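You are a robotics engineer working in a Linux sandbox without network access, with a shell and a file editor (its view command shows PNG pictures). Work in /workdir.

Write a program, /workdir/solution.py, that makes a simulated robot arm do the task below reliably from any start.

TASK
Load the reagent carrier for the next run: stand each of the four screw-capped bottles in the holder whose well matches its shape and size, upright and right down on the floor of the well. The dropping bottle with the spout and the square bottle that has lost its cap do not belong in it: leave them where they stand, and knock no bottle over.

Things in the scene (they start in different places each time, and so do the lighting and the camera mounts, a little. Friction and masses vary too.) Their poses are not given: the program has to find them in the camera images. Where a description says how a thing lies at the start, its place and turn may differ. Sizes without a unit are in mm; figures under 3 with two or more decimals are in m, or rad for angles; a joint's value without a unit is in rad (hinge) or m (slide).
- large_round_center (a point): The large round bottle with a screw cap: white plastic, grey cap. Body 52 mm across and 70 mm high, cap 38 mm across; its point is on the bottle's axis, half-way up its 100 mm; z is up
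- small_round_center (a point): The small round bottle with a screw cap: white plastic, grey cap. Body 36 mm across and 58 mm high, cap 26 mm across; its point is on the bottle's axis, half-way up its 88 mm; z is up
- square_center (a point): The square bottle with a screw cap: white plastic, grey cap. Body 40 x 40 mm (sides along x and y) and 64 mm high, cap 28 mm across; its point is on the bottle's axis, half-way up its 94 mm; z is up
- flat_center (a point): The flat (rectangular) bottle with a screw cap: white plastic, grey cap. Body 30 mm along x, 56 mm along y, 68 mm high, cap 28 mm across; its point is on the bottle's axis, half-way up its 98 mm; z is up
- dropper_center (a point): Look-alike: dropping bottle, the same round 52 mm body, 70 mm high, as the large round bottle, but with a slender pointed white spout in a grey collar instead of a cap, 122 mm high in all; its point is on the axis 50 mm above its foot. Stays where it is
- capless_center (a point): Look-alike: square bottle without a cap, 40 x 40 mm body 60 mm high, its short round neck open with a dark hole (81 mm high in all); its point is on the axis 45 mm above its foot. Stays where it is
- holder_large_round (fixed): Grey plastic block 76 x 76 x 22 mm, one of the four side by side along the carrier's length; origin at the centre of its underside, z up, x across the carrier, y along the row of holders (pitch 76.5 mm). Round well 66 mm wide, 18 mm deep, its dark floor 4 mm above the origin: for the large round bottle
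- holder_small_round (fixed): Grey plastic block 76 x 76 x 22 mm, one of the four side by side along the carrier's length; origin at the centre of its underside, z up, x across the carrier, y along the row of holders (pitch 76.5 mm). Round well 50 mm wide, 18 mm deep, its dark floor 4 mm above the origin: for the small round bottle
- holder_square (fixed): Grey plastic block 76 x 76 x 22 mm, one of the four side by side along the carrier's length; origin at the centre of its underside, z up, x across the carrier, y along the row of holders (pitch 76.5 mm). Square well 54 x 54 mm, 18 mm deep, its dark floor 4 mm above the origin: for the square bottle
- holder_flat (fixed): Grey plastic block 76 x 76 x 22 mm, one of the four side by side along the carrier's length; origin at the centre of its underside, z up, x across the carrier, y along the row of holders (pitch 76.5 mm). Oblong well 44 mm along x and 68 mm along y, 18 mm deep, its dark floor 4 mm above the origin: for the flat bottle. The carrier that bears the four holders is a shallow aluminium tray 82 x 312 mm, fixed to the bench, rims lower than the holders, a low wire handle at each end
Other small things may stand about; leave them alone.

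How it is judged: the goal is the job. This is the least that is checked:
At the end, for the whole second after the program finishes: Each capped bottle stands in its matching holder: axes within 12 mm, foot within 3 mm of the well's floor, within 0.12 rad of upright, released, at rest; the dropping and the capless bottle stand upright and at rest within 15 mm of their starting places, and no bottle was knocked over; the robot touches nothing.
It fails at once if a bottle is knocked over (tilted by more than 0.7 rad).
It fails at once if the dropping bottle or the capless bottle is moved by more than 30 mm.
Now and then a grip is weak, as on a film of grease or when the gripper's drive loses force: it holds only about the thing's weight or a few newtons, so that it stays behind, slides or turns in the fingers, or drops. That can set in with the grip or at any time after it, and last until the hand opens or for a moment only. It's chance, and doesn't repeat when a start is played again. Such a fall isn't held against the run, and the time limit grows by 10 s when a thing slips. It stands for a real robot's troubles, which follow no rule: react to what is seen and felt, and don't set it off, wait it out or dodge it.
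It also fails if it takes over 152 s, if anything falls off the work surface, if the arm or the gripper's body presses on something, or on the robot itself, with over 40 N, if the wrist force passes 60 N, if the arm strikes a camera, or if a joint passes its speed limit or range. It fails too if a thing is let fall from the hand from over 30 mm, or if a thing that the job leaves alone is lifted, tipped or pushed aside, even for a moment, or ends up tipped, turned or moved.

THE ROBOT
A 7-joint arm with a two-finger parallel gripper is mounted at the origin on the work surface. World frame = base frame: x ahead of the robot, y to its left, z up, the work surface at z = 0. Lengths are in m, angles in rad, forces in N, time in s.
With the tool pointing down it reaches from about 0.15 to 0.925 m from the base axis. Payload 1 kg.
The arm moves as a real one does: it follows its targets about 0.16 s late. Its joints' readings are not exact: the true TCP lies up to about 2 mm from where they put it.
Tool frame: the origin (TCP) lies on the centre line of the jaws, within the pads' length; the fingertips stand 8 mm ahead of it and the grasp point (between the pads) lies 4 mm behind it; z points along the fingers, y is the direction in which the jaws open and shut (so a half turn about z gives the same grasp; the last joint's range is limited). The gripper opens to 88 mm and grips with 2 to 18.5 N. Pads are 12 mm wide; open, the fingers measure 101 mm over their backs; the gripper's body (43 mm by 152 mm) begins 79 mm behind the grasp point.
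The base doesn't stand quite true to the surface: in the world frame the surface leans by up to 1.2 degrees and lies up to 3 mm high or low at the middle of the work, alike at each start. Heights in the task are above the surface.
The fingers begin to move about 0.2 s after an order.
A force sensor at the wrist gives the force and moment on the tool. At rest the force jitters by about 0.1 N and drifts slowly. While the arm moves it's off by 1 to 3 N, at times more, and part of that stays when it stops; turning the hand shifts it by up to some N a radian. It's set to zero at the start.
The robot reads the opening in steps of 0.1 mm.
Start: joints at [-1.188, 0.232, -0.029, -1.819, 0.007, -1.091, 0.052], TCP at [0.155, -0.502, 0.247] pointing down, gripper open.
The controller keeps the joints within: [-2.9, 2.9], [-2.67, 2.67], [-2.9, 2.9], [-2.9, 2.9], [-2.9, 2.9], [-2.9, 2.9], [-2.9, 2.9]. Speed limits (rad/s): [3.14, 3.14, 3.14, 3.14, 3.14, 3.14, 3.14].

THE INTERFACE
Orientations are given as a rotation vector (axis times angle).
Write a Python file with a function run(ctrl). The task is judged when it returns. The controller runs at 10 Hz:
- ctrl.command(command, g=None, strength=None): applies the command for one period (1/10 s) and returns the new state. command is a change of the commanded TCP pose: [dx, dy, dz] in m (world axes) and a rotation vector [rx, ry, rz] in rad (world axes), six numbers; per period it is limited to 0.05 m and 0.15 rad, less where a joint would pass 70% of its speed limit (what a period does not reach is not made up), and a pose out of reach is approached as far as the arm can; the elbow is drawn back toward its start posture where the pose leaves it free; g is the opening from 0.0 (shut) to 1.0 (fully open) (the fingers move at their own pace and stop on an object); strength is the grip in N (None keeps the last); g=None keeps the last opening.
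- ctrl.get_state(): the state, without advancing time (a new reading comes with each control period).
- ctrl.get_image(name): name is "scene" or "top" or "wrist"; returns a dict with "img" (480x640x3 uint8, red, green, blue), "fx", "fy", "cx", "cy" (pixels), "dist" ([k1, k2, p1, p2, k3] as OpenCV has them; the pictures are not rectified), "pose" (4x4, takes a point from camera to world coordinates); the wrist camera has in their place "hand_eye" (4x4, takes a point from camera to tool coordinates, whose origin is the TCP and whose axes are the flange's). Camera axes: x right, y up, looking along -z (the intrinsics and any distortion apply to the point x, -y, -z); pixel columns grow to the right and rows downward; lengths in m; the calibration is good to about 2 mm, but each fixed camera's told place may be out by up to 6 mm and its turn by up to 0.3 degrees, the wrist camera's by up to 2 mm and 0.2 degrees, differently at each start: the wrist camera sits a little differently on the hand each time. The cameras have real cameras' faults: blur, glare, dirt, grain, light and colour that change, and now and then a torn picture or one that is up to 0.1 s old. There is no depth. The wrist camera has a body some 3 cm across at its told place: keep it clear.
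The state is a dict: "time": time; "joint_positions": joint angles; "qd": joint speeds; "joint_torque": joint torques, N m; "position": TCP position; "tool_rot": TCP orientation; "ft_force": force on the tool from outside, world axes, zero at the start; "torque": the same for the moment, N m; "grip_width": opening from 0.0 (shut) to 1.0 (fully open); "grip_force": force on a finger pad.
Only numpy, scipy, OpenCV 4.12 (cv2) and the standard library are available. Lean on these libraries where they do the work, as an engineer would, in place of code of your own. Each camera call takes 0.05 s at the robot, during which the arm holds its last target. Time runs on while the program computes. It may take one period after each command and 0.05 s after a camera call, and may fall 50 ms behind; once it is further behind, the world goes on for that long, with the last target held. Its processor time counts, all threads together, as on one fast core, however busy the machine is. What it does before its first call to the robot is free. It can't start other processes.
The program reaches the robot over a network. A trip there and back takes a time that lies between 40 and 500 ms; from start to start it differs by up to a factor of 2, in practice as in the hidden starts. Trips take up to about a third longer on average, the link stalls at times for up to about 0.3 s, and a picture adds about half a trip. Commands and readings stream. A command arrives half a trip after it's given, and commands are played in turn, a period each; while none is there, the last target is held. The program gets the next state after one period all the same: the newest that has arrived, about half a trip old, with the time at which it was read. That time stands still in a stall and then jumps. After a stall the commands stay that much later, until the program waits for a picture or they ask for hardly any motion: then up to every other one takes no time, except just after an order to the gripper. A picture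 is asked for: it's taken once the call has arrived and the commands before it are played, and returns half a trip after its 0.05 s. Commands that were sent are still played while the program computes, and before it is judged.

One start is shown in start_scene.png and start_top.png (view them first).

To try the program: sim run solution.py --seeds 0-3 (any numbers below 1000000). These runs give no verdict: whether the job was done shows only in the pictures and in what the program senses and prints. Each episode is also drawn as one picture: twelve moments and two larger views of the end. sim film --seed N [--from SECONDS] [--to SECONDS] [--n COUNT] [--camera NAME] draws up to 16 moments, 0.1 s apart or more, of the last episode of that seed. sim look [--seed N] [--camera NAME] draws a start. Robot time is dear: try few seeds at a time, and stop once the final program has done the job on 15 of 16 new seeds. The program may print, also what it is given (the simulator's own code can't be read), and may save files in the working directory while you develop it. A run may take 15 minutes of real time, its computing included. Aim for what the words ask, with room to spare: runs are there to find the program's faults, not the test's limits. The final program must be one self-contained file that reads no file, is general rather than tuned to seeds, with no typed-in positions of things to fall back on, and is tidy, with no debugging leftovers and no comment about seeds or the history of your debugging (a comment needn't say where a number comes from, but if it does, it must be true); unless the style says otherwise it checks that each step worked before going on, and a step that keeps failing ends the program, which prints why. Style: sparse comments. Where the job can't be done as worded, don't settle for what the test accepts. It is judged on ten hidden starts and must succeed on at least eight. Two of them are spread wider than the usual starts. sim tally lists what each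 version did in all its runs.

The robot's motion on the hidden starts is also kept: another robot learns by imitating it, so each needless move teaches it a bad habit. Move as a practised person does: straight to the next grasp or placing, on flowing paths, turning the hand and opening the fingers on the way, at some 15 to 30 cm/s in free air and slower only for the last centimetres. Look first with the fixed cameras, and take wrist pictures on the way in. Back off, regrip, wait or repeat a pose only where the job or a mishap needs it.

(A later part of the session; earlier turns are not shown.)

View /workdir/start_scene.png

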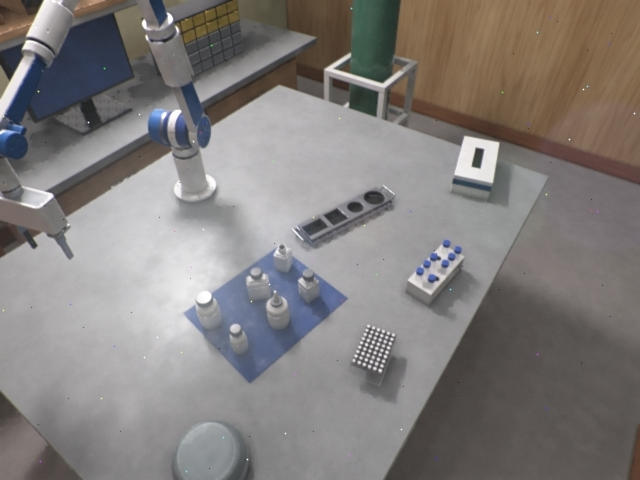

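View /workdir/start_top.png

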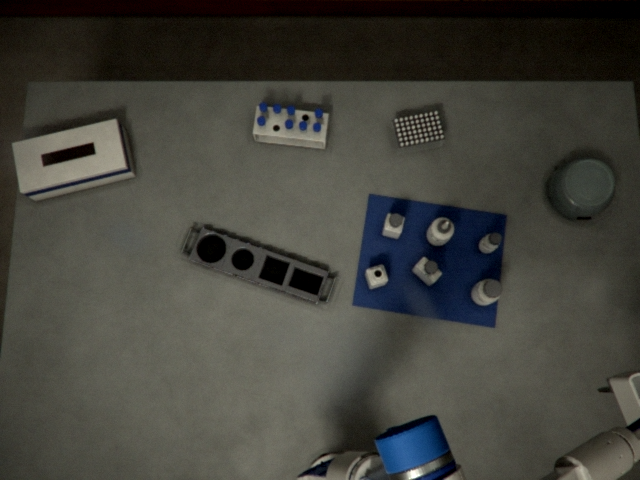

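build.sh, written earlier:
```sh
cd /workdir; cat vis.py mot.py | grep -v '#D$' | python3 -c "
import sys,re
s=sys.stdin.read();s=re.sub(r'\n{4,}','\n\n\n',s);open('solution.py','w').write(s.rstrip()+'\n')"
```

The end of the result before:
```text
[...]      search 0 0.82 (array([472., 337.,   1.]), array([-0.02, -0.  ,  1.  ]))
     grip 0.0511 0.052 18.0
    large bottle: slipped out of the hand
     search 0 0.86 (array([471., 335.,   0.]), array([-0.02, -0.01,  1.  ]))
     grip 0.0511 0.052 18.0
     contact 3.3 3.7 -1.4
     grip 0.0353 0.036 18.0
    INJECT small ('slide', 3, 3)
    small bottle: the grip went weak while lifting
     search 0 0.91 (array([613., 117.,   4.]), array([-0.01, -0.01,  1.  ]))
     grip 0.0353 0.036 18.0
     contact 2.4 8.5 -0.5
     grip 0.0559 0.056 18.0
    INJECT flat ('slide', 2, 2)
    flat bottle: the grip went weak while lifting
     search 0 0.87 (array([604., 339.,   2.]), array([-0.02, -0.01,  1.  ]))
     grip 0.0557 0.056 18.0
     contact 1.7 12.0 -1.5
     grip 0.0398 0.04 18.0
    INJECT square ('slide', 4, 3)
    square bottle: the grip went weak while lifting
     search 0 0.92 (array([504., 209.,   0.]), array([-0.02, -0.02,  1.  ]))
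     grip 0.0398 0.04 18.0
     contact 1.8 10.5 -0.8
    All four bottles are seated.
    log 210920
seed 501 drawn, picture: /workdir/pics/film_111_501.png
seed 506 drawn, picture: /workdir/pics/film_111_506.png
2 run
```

```bash
cd /workdir && bash build.sh; grep -nE "DBG|LOG|TAG|PICS|open\(|seed" solution.py; awk 'length>120' solution.py; wc -l solution.py; cat solution.py
```

```text
1277 solution.py
"""Load the reagent carrier: stand each capped bottle in its matching well."""
from collections import namedtuple
from functools import cached_property
from itertools import permutations, product

import cv2
import numpy as np
from numpy.linalg import inv, norm
from scipy.optimize import linear_sum_assignment
from scipy.spatial.transform import Rotation

cv2.setNumThreads(1)
MM = 1e-3
UP = np.array([0.0, 0.0, 1.0])


class Failure(Exception):
    """A step cannot be completed."""


# ---------------------------------------------------------------- shapes

def ring(width, length, corner, z, n=24):
    """Horizontal rounded rectangle; sizes in mm, points in m."""
    a = (np.arange(n) + 0.5) * 2 * np.pi / n
    c, s = np.cos(a), np.sin(a)
    x = np.sign(c) * (width / 2 - corner) + corner * c
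    y = np.sign(s) * (length / 2 - corner) + corner * s
    return np.c_[x, y, np.full(n, z)] * MM


def frustum(*levels):
    """Round convex part from (diameter, height) pairs in mm."""
    return np.vstack([ring(d, d, d / 2, z) for d, z in levels])


def block(width, length, height):
    return np.vstack([ring(width, length, 4, 1), ring(width, length, 4, height)])


# parts: convex pieces from the body up; period: symmetry about the axis, 0 if round.
Shape = namedtuple("Shape", "parts size body height period")
SHAPES = {
    "large": Shape([frustum((50, 0), (53, 8), (52, 70), (34, 80)), frustum((38, 83), (38, 100))],
                   (0.052, 0.052), 0.070, 0.100, 0),
    "small": Shape([frustum((34, 0), (37, 8), (36, 58), (22, 68)), frustum((26, 72), (26, 88))],
                   (0.036, 0.036), 0.058, 0.088, 0),
    "square": Shape([block(40, 40, 64), frustum((28, 77), (28, 94))],
                    (0.040, 0.040), 0.064, 0.094, np.pi / 2),
    "flat": Shape([block(30, 56, 68), frustum((28, 81), (28, 98))],
                  (0.030, 0.056), 0.068, 0.098, np.pi),
    "dropper": Shape([frustum((50, 0), (53, 8), (52, 70), (26, 78)), frustum((26, 78), (26, 90)),
                      frustum((11, 90), (4, 122))], (0.052, 0.052), 0.070, 0.122, 0),
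    "capless": Shape([block(40, 40, 60), frustum((22, 68), (22, 81))],
                     (0.040, 0.040), 0.060, 0.081, np.pi / 2),
}
TWINS = {"large": "dropper", "square": "capless"}
WELLS = {"large": (66, 66, 33), "small": (50, 50, 25), "square": (54, 54, 0.5), "flat": (44, 68, 0.5)}
PITCH, RIM, FLOOR = 0.0765, 0.022, 0.004
GOOD_FIT = 0.62
SLOTS = (np.arange(4) - 1.5) * PITCH


def pose(position, rotvec=(0, 0, 0)):
    T = np.eye(4)
    T[:3, :3] = cv2.Rodrigues(np.array(rotvec, float))[0]
    T[:3, 3] = position
    return T


def apply(T, points):
    return points @ T[:3, :3].T + T[:3, 3]


def spin(angle):
    return pose(np.zeros(3), angle * UP)


def tilt(frame):
    return np.arccos(np.clip(frame[2, 2], -1, 1))


def wrap(angle):
    return (angle + np.pi) % (2 * np.pi) - np.pi


def fill(mask, pixels, value=1):
    hull = cv2.convexHull(np.clip(pixels * 16, -1e6, 1e6).astype(np.int32))
    cv2.fillConvexPoly(mask, hull, value, cv2.LINE_8, 4)


def sample(image, pixels):
    p = pixels.astype(np.float32)
    return cv2.remap(image, p[..., 0], p[..., 1], cv2.INTER_LINEAR, borderMode=cv2.BORDER_REPLICATE)


# ---------------------------------------------------------------- pictures

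class View:
    """One picture, with the pose of the tool if it is from the wrist."""

    def __init__(self, name, shot, tool=None, velocity=None, opening=None):
        self.name, self.tool, self.velocity, self.opening = name, tool, velocity, opening
        self.mount = shot["hand_eye" if name == "wrist" else "pose"]
        self.K = np.array([[shot["fx"], 0, shot["cx"]], [0, shot["fy"], shot["cy"]], [0, 0, 1]])
        self.dist = np.asarray(shot["dist"], float)
        rgb = cv2.GaussianBlur(cv2.medianBlur(shot["img"], 3).astype(np.float32), (0, 0), 0.7)
        coarse = rgb[::8, ::8].reshape(-1, 3) + 1
        tint = np.median(coarse / coarse[:, 1:2], axis=0) if name != "wrist" else np.ones(3)
        self.grey = cv2.transform(rgb, (1 / 3 / tint)[None])
        self.blue = cv2.transform(rgb, (np.array([-0.75, -0.25, 1]) / tint)[None])
        self.blueness = self.blue / (self.grey + 10)
        self.brightness = np.median(coarse)

    @cached_property
    def tones(self):
        return np.dstack([self.grey, self.blue])

    @cached_property
    def grain(self):
        """Slope of the picture below which an edge does not stand out."""
        return 0.8 + 1.5 * np.median(np.abs(self.grey[::8, 2::8] - self.grey[::8, :-2:8]))

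    def edge_field(self, blur):
        """Edge direction at every second pixel as a doubled-angle vector, of length 1 on a clear edge."""
        tones = cv2.GaussianBlur(cv2.pyrDown(self.tones), (0, 0), blur / 3)
        gx, gy = (cv2.Sobel(tones, cv2.CV_32F, *d, scale=1 / 16) for d in ((1, 0), (0, 1)))
        xx, yy, xy = (a[..., 0] + a[..., 1] for a in (gx * gx, gy * gy, gx * gy))
        return np.dstack([xx - yy, 2 * xy]) / (xx + yy + np.float32(1.5 * self.grain / blur) ** 2)[..., None]

    def project(self, camera, points):
        """Pixels of world points; cv2.projectPoints is too slow for the control period."""
        p = (points - camera[:3, 3]) @ camera[:3, :3]
        xy = p[:, :2] * [1, -1] / np.maximum(-p[:, 2:], 0.01)
        r2 = np.minimum((xy ** 2).sum(1, keepdims=True), 1.5)
        k1, k2, p1, p2, k3 = self.dist
        tangential = np.array([p2, p1])
        xy = xy * (1 + r2 * (k1 + r2 * (k2 + r2 * k3)) + 2 * (xy @ tangential)[:, None]) + r2 * tangential
        return xy * self.K.diagonal()[:2] + self.K[:2, 2]

    def ground(self, camera, pixels, z):
        xy = cv2.undistortPoints(np.array(pixels, float).reshape(-1, 1, 2), self.K, self.dist)[:, 0]
        rays = np.c_[xy[:, 0], -xy[:, 1], -np.ones(len(xy))] @ camera[:3, :3].T
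        return camera[:3, 3] + rays * (z - camera[2, 3]) / rays[:, 2:]

    def plan(self, camera, image, frame, xs, ys):
        """The image resampled on a grid in the xy plane of frame, indexed [x, y]."""
        gx, gy = np.meshgrid(xs, ys, indexing="ij")
        points = apply(frame, np.c_[gx.ravel(), gy.ravel(), np.zeros(gx.size)])
        return sample(image, self.project(camera, points).reshape(*gx.shape, 2))


def outline(view, camera, frame, part, step):
    """Points (in frame) along the silhouette of a convex part, their pixels and outward normals."""
    pixels = view.project(camera, apply(frame, part))
    loop = cv2.convexHull(pixels.astype(np.float32), returnPoints=False)[:, 0]
    loop = np.r_[loop, loop[0]]
    sides = np.diff(pixels[loop], axis=0)
    lengths = norm(sides, axis=1) + 1e-9
    along = np.r_[0, np.cumsum(lengths)]
    n = int(np.clip(along[-1] / step, 8, 70))
    at = (np.arange(n) + 0.5) * along[-1] / n
    i = np.searchsorted(along, at) - 1
    t = ((at - along[i]) / lengths[i])[:, None]
    points = part[loop[i]] * (1 - t) + part[loop[i + 1]] * t
    return points, pixels[loop[i]] + t * sides[i], sides[i, ::-1] * [1, -1] / lengths[i, None]


def outside(pixels, contour):
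    """Signed distance of pixels from a convex outline."""
    _, border, normals = contour
    return (pixels @ normals.T - (border * normals).sum(1)).max(1)


def normal_rate(view, camera, points, normals):
    """Pixels along its normal that each point's image moves per metre of world x, y and z."""
    moved = view.project(camera, (points + 1e-5 * np.eye(4, 3)[:, None]).reshape(-1, 3)).reshape(4, -1, 2)
    return ((moved[:3] - moved[3]) * normals).sum(2).T / 1e-5


def find_edges(image, pixels, normals, reach):
    """Offset along each normal of the best edge and its slope: a rise, or any change if there are channels."""
    k = int(np.ceil(np.max(reach))) + 2
    offsets = np.arange(-k, k + 1)
    profile = sample(image, pixels[:, None] + offsets[:, None] * normals[:, None])
    slope = np.gradient(profile, axis=1)
    slope = norm(slope, axis=2) if slope.ndim == 3 else slope
    mid = slope[:, 1:-1]
    distance = np.abs(offsets[1:-1]) / np.reshape(reach, (-1, 1))
    peaks = (mid >= slope[:, :-2]) & (mid > slope[:, 2:]) & (distance <= 1.2)
    score = np.where(peaks, mid * np.exp(-distance ** 2), 0)
    rows, j = np.arange(len(pixels)), score.argmax(1) + 1
    a, b, c = slope[rows, j - 1], slope[rows, j], slope[rows, j + 1]
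    shift = np.clip(0.5 * (a - c) / np.minimum(a - 2 * b + c, -1e-6), -0.5, 0.5)
    return offsets[j] + shift, np.where(score.max(1) > 0, b, 0)


def free(mask, pixels):
    """Which pixels lie inside the picture and outside the mask."""
    u, v = np.rint(pixels).astype(int).T
    h, w = mask.shape
    inside = (u > 4) & (v > 4) & (u < w - 5) & (v < h - 5)
    return inside & (mask[v.clip(0, h - 1), u.clip(0, w - 1)] == 0)


# ---------------------------------------------------------------- first look

def find_mat(top):
    """Corners of the blue mat on the bench."""
    xs, ys = np.arange(0.15, 0.95, 0.004), np.arange(-0.65, 0.65, 0.004)
    blueness = cv2.GaussianBlur(top.plan(top.mount, top.blueness, np.eye(4), xs, ys), (0, 0), 1)
    blue = (blueness > 0.4 * np.quantile(blueness, 0.975)).astype(np.uint8)
    blue = cv2.morphologyEx(blue, cv2.MORPH_OPEN, np.ones((5, 5)))
    contours, _ = cv2.findContours(blue, cv2.RETR_EXTERNAL, cv2.CHAIN_APPROX_SIMPLE)
    mat = max(contours, key=cv2.contourArea, default=None)
    if mat is None or not 0.03 < cv2.contourArea(mat) * 0.004 ** 2 < 0.2:
        raise Failure("the mat with the bottles is not in sight")
    corners = cv2.boxPoints(cv2.minAreaRect(mat))[:, ::-1] * 0.004 + [xs[0], ys[0]]
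    return np.c_[corners, np.zeros(4)]


def well_stamp(size, cell, half):
    """Plan view of a holder, dark in its well."""
    picture = np.ones((2 * half + 1,) * 2, np.float32)
    fill(picture, ring(*size, 0)[:, 1::-1] / cell + half, 0)
    return cv2.GaussianBlur(picture, (0, 0), 0.8)


def find_row(views, mat):
    """(x, y, yaw) of the clearest row of four dark spots at the holders' pitch."""
    cell = 0.005
    xs, ys = np.arange(0.15, 0.95, cell), np.arange(-0.65, 0.65, cell)
    dark = 0
    for view in views:
        grey = view.plan(view.mount, cv2.blur(view.grey, (2, 2)), pose(RIM * UP), xs, ys)
        dark = dark + 1 - (grey + 3) / (cv2.morphologyEx(grey, cv2.MORPH_CLOSE, np.ones((17, 17))) + 3)
    fill(dark, (mat[:, :2] - [xs[0], ys[0]])[:, ::-1] / cell, 0)
    spot = cv2.GaussianBlur(dark, (0, 0), 2.5) - cv2.GaussianBlur(dark, (0, 0), 7)
    candidates = []
    for yaw in np.radians(np.arange(-90, 90, 3)):
        row = np.array([-np.sin(yaw), np.cos(yaw)]) / cell
        shifted = [cv2.warpAffine(spot, np.c_[np.eye(2), -s * row[::-1]], spot.shape[::-1]) for s in SLOTS]
        _, score, _, (j, i) = cv2.minMaxLoc(np.min(shifted, axis=0) + 0.3 * np.mean(shifted, axis=0))
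        candidates.append((score, xs[i], ys[j], yaw))
    return max(candidates)[1:]


def find_carrier(views, mat):
    """Carrier (x, y, yaw) and the place of each well along it."""
    x, y, yaw = find_row(views, mat)
    cell, half, pad = 0.0015, 24, 9
    stamps = [well_stamp(size, cell, half) for size in WELLS.values()]
    wide = np.arange(-half - pad, half + pad + 1) * cell
    best = (0.0,)
    for turn in yaw + np.radians([-3, -1.5, 0, 1.5, 3]):
        frame = pose([x, y, RIM], turn * UP)
        strips = [[view.plan(view.mount, view.grey, frame, wide, wide + s) for s in SLOTS] for view in views]
        match = np.array([[[cv2.matchTemplate(strip, stamp, cv2.TM_CCOEFF_NORMED) for strip in row]
                           for stamp in stamps] for row in strips])
        for order in permutations(range(4)):
            maps = match[:, range(4), order].mean(1)
            score = maps.max((1, 2)).mean()
            if score > best[0]:
                i, j = np.unravel_index(maps[0].argmax(), maps[0].shape)
                best = score, apply(frame, np.array([i - pad, j - pad, 0]) * cell), turn, order
    if best[0] < 0.6:
        raise Failure("the carrier is not in sight")
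    _, centre, yaw, order = best
    return np.r_[centre[:2], yaw], dict(zip(WELLS, SLOTS[list(order)]))


def mat_evidence(view, camera, mat):
    """+1 where something hides the mat, -1 where the mat shows, 0 beyond it; less under glare or dirt."""
    region = np.zeros(view.grey.shape, np.uint8)
    fill(region, view.project(camera, mat))
    region = cv2.erode(region, np.ones((5, 5)))
    blueness = np.where(region > 0, view.blueness / np.median(view.blueness[region > 0]), 1)
    level = cv2.morphologyEx(blueness, cv2.MORPH_CLOSE, np.ones((31, 31))).clip(0.1, 1)
    return np.clip(3 * (0.45 - blueness / level), -1, 1) * np.minimum(2 * level, 1) * region


def match_silhouette(view, camera, evidence, name, frame, slack):
    """How well a bottle near frame, with mat around it, explains the evidence, and the best shift in pixels."""
    half = 26
    centre = np.rint(view.project(camera, apply(frame, 0.055 * UP[None]))[0])
    cover = np.zeros((4 * half, 4 * half), np.uint8)
    for part in SHAPES[name].parts:
        fill(cover, (view.project(camera, apply(frame, part)) - centre + half) * 2 + 0.5)
    cover = cv2.resize(cover.astype(np.float32), (2 * half,) * 2, interpolation=cv2.INTER_AREA)
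    cover -= 0.4 * cv2.dilate(cover, np.ones((7, 7)))
    window = cv2.getRectSubPix(evidence, (2 * (half + slack),) * 2, centre - 0.5)
    _, score, _, best = cv2.minMaxLoc(cv2.matchTemplate(window, cover, cv2.TM_CCORR))
    return score, np.array(best) - slack


def top_contrast(view, camera, name, frame):
    """How clearly the dark cap, collar or hole of the named bottle shows against its white body."""
    body, cap = SHAPES[name].parts[:2]
    _, pixels, normals = outline(view, camera, frame, frustum((15, 81)) if name == "capless" else cap, 1)
    white = np.zeros(view.grey.shape, np.uint8)
    for part in (body, cap) if name == "capless" else (body,):
        fill(white, view.project(camera, apply(frame, part)))
    gap = 3.0 if view.name == "wrist" else 1.3
    keep = free((1 - white) | hand_mask(view, camera), pixels + 1.5 * gap * normals)
    if keep.sum() < 5:
        return 0.0
    inner, outer = sample(view.grey, pixels[keep] + np.array([-gap, gap])[:, None, None] * normals[keep])
    return np.mean((outer - inner) / (outer + inner + 10))


def find_bottles(views, cameras, mat):
    """(x, y, yaw) of every bottle on the mat, told apart by silhouette."""
    evidence = [mat_evidence(view, camera, mat) for view, camera in zip(views, cameras)]
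    top, camera = views[0], cameras[0]
    density = cv2.GaussianBlur(np.maximum(evidence[0], 0), (0, 0), 4)
    spots = []
    while len(spots) < 10:
        _, strength, _, pixel = cv2.minMaxLoc(density)
        if strength < 0.35:
            break
        spots.append(top.ground(camera, pixel, 0.045)[0] * [1, 1, 0])
        cv2.circle(density, pixel, 25, 0, -1)
    if len(spots) < len(SHAPES):
        raise Failure("not all six bottles are in sight")
    scores, places = np.zeros((len(SHAPES), len(spots))), np.zeros((len(SHAPES), len(spots), 3))
< truncated lines 327-980 >
... bottle: {mishap}")
                near = mishap.near
                self.lift_from_scene(name)
        else:
            raise Failure(f"the {name} bottle could not be seated in six tries")
        self.scene.stand(name, (*self.scene.well(name)[:2, 3], self.scene["carrier"][2]), FLOOR)

    def lift_from_scene(self, name):
        self.scene.base.pop(name, None)
        self.on_mat.discard(name)

    def seated(self, name, frame):
        if frame is None:
            return False
        local = inv(self.scene.well(name)) @ frame
        return norm(local[:2, 3]) < 0.011 and abs(local[2, 3]) < 0.011 and tilt(local) < 0.1

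    def aimed(self, frame):
        """A frame as the arm's own readings would put it, going by the last wrist picture."""
        return pose(-self.scene["arm"] * [1, 1, 0]) @ frame

    def obstacles(self, without=None, places=None):
        places = places or {name: self.scene.frame(name)[:3, 3] for name in self.scene.base}
        return [(p[0], p[1], r, p[2] + top) for name, p in places.items() if name != without
                for r, top in ((radius(name), SHAPES[name].body + 0.008),
                               (SHAPES[name].parts[1][:, 0].max() + 0.004, SHAPES[name].height))]

    def order(self):
        """The sequence with the least travel, lifting included."""
        wells = {name: self.scene.well(name)[:3, 3] for name in WELLS}
        standing = {name: self.scene.frame(name)[:3, 3] for name in SHAPES}

        def effort(sequence):
            places, here, total = dict(standing), self.arm.target[:3, 3], 0.0
            for name in sequence:
                aside, above = gaps(np.linspace(places[name], wells[name], 20), self.obstacles(name, places))
                total += norm((places[name] - here)[:2]) + norm(places[name] - wells[name])
                total += 2 * np.max((LOAD_CLEAR - above) * (aside < radius(name) + 0.015), initial=CRUISE)
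                here = places[name] = wells[name]
            return total

        return min(permutations(WELLS), key=effort)

    def plan(self, name, frame, target):
        """The best grasp among the other bottles, the carrier and the bench."""
        obstacles, to_carrier = self.obstacles(name), inv(self.scene.frame("carrier"))

        def room(tools, opening):
            points = spread_over(tools, hand_points(opening))
            aside, above = gaps(points, obstacles)
            bottles = np.hypot(aside.clip(0), above.clip(0)) + np.maximum(aside, above).clip(max=0)
            local = apply(to_carrier, points)
            carrier = (np.abs(local) - [0.041, 0.18, RIM]).max(2)
            return np.minimum(bottles.min(2), 2 * np.minimum(carrier, local[..., 2]) + 0.004).min(1)

        return choose_grasp(name, frame, target, self.arm.target, room)

    def travel(self, goal, opening, load=None, extra=(), lift=0.0, watch=None):
        """Go to goal over all that stands about, rising by lift before anything else."""
        start, obstacles = self.arm.target, self.obstacles() + list(extra)
        body = hand_points(max(opening, self.arm.width))
        if load:
            body = np.vstack([body, apply(self.held, np.vstack(SHAPES[load].parts)[::2])])
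        bench = max(self.scene.on_bench(*T[:2, 3], 0)[2, 3] for T in (start, goal))

        def lowest(poses):
            points = spread_over(poses, body)
            aside, above = gaps(points, obstacles)
            rise = np.where(aside < 0.015, (LOAD_CLEAR if load else HAND_CLEAR) - above, -np.inf).max((1, 2))
            gone, left = (norm((poses - T)[:, :2, 3], axis=1) for T in (start, goal))
            unseen = bench + np.interp(np.minimum(gone, left), [0.005, 0.05], [RIM + 0.012, CRUISE])
            floor = poses[:, 2, 3] + np.maximum(rise, unseen - points[..., 2].min(1))
            return np.maximum(floor, np.where((gone < 0.02) & (lift > 0), start[2, 3] + lift, -np.inf))

        def on_the_way():
            if not load and norm((self.arm.target - start)[:2, 3]) > 0.2 * norm((goal - start)[:2, 3]):
                self.arm.opening = opening
            return watch is not None and watch()

        if max(lean(start), lean(goal)) < 0.3:
            return self.arm.follow(arc(start, goal, lowest, 1), on_the_way)
        # A leaning wrist may fall behind its path, so it comes to rest above everything before it descends.
        over = raised(goal, max(bench + 0.13 - apply(goal, body)[:, 2].min(), 0))
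        if not self.arm.follow(arc(start, over, lowest, 1.5), on_the_way):
            return False
        self.arm.settle()
        return self.arm.line(goal, 0.12, watch)

    def approach(self, name):
        """Come to just above a bottle on the mat and measure its place."""
        arm, scene = self.arm, self.scene
        for _ in range(3):
            frame = scene.frame(name)
            grasp = self.plan(name, frame, scene.well(name))
            if not np.isfinite(grasp.cost):
                raise Failure(f"there is no room to grip the {name} bottle")
            rise = SHAPES[name].height + HAND_CLEAR + 0.008 - grasp.hold[2, 3]
            self.travel(frame @ raised(grasp.pick @ grasp.hold, rise), grasp.width + ENTRY)
            for shift, turn, rounds in ((0.001, 0.15, 3), (0.004, 0.25, 8)):
                view = arm.look("wrist")
                scene.loosen(name, shift, turn)
                found = scene.update(view, ["carrier", *sorted(self.on_mat)], rounds=rounds)
                if found.get(name, 0) >= 0.5:
                    break
            else:
                raise Mishap("not seen where it stood", frame)
            if name not in TWINS or scene.check_twin([view], name):
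                return self.aimed(scene.frame(name)), grasp
        raise Failure(f"the {name} bottle cannot be told from its look-alike")

    def take(self, name, frame, grasp):
        arm = self.arm
        rest = arm.push
        if not arm.line(frame @ grasp.pick @ grasp.hold, 0.15, lambda: arm.push > rest + 8):
            arm.line(raised(arm.tool, 0.05), CLIMB)
            raise Mishap("the fingers met something on the way down", frame)
        arm.opening = 0.0
        arm.wait(lambda: arm.width < grasp.width + 0.002, 1.5)
        if arm.state["grip_force"] < GRIP / 2 or arm.width > grasp.width:
            arm.step()
        if abs(arm.width - grasp.width) > 0.004 or arm.state["grip_force"] < GRIP / 2:
            self.release(grasp)
            raise Mishap("the grip is not firm", frame)
        self.held, self.width = inv(grasp.hold), min(arm.width, grasp.width)
        self.lift_from_scene(name)

    def slipping(self):
        return not -0.0015 < self.arm.width - self.width < 0.004

    def empty(self):
        return self.arm.width < 0.015

    def release(self, grasp):
        self.arm.opening = grasp.width + RELEASE
        if not self.arm.wait(lambda: self.arm.width > grasp.width + 0.008, 2.0):
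            raise Failure("the gripper does not open")

    def deliver(self, name, frame, grasp, target):
        """Carry the bottle to target and set it down; returns its frame as seen after release."""
        arm, scene = self.arm, self.scene
        target = target @ grasp.put
        offset = inv(scene.frame("carrier")) @ target
        self.carry(name, frame, grasp, target)
        for last_try in (False, True):
            view = arm.look("wrist")
            self.check_hold(name, view, frame)
            scene.loosen("carrier", 0.0007, 0.003)
            load = [apply(self.held, part * [1.25, 1.25, 1]) for part in SHAPES[name].parts]
            scene.update(view, ["carrier"], load, rounds=3)
            target = scene.frame("carrier") @ offset
            goal = self.aimed(target) @ inv(self.held)
            if raised(goal, 0.03)[2, 3] > arm.target[2, 3]:
                arm.line(raised(goal, 0.03), 0.1)
            doubt = 0.005 if np.allclose(self.held, inv(grasp.hold)) else 0.010
            if self.lower(goal, doubt) < 0.011 or self.slipping() or last_try:
                break
            print(f"{name} bottle: stopped short of the floor")
            arm.line(raised(arm.target, 0.025), 0.1)
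        self.release(grasp)
        for _ in range(2):
            seen = self.sighted(name, arm.look("wrist"), target)
            if seen is not None:
                return seen
        raise Mishap("not seen standing after release", target)

    def carry(self, name, frame, grasp, target):
        """Bring the bottle above target; if the grip weakens while lifting, set it back down."""
        arm, pick = self.arm, self.arm.target

        def weak_at_start():
            return arm.state["grip_force"] < GRIP / 2 and norm((arm.target - pick)[:2, 3]) < 0.012

        for attempt in range(4):
            hover = raised(target @ inv(self.held), RIM - FLOOR + LOAD_CLEAR)
            if self.travel(hover, 0.0, name, lift=0.0 if attempt else 0.06,
                           watch=lambda: self.slipping() or weak_at_start()):
                return
            if not self.slipping():
                self.set_back(name, pick, grasp)
                raise Mishap("the grip went weak while lifting", frame)
            self.check_hold(name, None, frame)
        raise Failure(f"the {name} bottle keeps sliding in the fingers")

    def set_back(self, name, pick, grasp):
        """Return a weakly held bottle. Fingers that have slid up to the cap must stay above the shoulder."""
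        arm = self.arm
        if (arm.target - pick)[2, 3] > 0.018:
            arm.wait(lambda: norm((arm.tool - arm.target)[:3, 3]) < 0.004, 0.6)
        if self.slipping():
            if arm.wait(self.empty, 0.6):
                return
            pick = raised(pick, SHAPES[name].height - 0.008 - grasp.hold[2, 3])
        rest, self.width = arm.push, arm.width
        if pick[2, 3] < arm.target[2, 3] and not arm.line(pick, 0.05, lambda: self.slipping() or arm.push > rest + 3):
            arm.ease()
        if not self.empty():
            self.release(grasp)

    def check_hold(self, name, view, frame):
        """Make sure the bottle is still held, and follow any slide or turn in the fingers."""
        arm, slipped = self.arm, self.slipping()
        if slipped:
            if arm.wait(self.empty, 0.8):
                raise Mishap("slipped out of the hand", frame)
            view, self.width = arm.look("wrist"), arm.width
        held, score = held_pose(self.scene, view, name, self.held)
        change = inv(self.held) @ held
        moved = norm(change[:3, 3] / [0.005, 0.005, 0.008]) > 1 or tilt(change) > 0.07
        if moved and score > (0.45 if slipped else 0.58):
            print(f"{name} bottle: moved in the fingers")
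            self.held = held

    def lower(self, goal, doubt):
        """Lower the bottle until it touches, slowly within doubt of goal; returns how far above goal that was."""
        arm, pushes = self.arm, [self.arm.push]

        def touching(force):
            pushes.append(arm.push)
            return arm.push > np.median(pushes) + force or self.slipping()

        if arm.line(raised(goal, doubt), 0.08, lambda: touching(4)):
            arm.follow([raised(goal, z) for z in np.arange(doubt, -0.01, -0.0012)[1:]], lambda: touching(2.5))
        height = (arm.tool - goal)[2, 3]
        arm.ease()
        return height

    def locate(self, name, near):
        """Find a bottle that is not in the hand, standing or lying."""
        arm, scene = self.arm, self.scene
        clear = near[2, 3] + SHAPES[name].height + HAND_CLEAR + 0.008 - arm.target[2, 3]
        if self.empty() and clear > 0:
            arm.line(raised(arm.target, clear), CLIMB)
        arm.opening = max(arm.opening, min(SHAPES[name].size) + ENTRY)
        arm.wait(lambda: arm.width > arm.opening - 0.003, 1.0)

        def search(centre, tiles):
            arm.settle()
            views = [arm.look("wrist"), arm.look("scene")]
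            scene.update(views[0], ["carrier", *sorted(self.on_mat)])
            score, frame = search_bottle(scene, views, name, centre, tiles)
            if score < GOOD_FIT:
                return None
            gap = apply(inv(scene.frame("carrier")) @ frame, SHAPES[name].parts[0])[:, 2].min()
            return self.aimed(raised(frame, -gap) if gap < 0.008 else frame)

        if norm((arm.target - near)[:2, 3]) < 0.12:
            frame = search(apply(near, 0.045 * UP), 0)
            if frame is not None and tilt(frame) < 0.12:
                return frame
        self.fallen = True
        arm.line(raised(arm.target, max(0.17 - arm.target[2, 3], 0)), CLIMB)
        spot, last, height = arm.target[:3, 3], None, 0.17
        for _ in range(6):
            self.travel(scene.on_bench(*spot[:2], heading(arm.target)[0], height) @ HAND_DOWN, arm.opening)
            frame = search(spot, 1 if last is not None else 2 if height < 0.2 else 4)
            if frame is not None and last is not None and norm((frame - last)[:3, 2:] * [0.04, 1]) < 0.008:
                return frame
            if frame is not None:
                spot = apply(frame, 0.045 * UP)
            last, height = frame, 0.17 if frame is not None else 0.28
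        raise Failure(f"the {name} bottle is lost")

    def approach_again(self, name, frame):
        """Come above a bottle found anew. If it cannot go straight into its well, it is first stood at home."""
        arm, scene = self.arm, self.scene
        if tilt(frame) < 0.12:
            frame[:3, :3] = scene.on_bench(0, 0, np.arctan2(frame[1, 0], frame[0, 0]))[:3, :3]
        targets = [(scene.well(name), 0)] + [(self.homes[name] @ spin(a), 3) for a in np.radians([0, 30, 60])]
        plans = [(self.plan(name, frame, target), target, detour) for target, detour in targets]
        grasp, target, _ = min(plans, key=lambda plan: plan[0].cost + plan[2])
        if not np.isfinite(grasp.cost):
            raise Failure(f"the {name} bottle lies where the hand cannot take it")
        goal = frame @ grasp.pick @ grasp.hold
        if norm((goal - arm.target)[:2, 3]) > 0.006 or norm(turn_between(arm.target, goal)) > 0.3:
            points = apply(frame, np.vstack(SHAPES[name].parts))
            centre, top = points.mean(0), points[:, 2].max()
            bottle = (*centre[:2], norm((points - centre)[:, :2], axis=1).max(), top)
            self.travel(raised(goal, top + HAND_CLEAR + 0.01 - goal[2, 3]), grasp.width + ENTRY, extra=[bottle])
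            arm.settle()
        arm.opening = grasp.width + ENTRY
        if arm.width < grasp.width + 0.012:
            arm.wait(lambda: arm.width > grasp.width + 0.012, 1.0)
        return grasp, target


def run(ctrl):
    arm = Arm(ctrl)
    try:
        for last_try in (False, False, True):
            try:
                scene = survey(arm)
                break
            except Failure:
                if last_try:
                    raise
        Job(arm, scene).run()
        print("All four bottles are seated.")
    except Failure as failure:
        print("Stopped:", failure)
```

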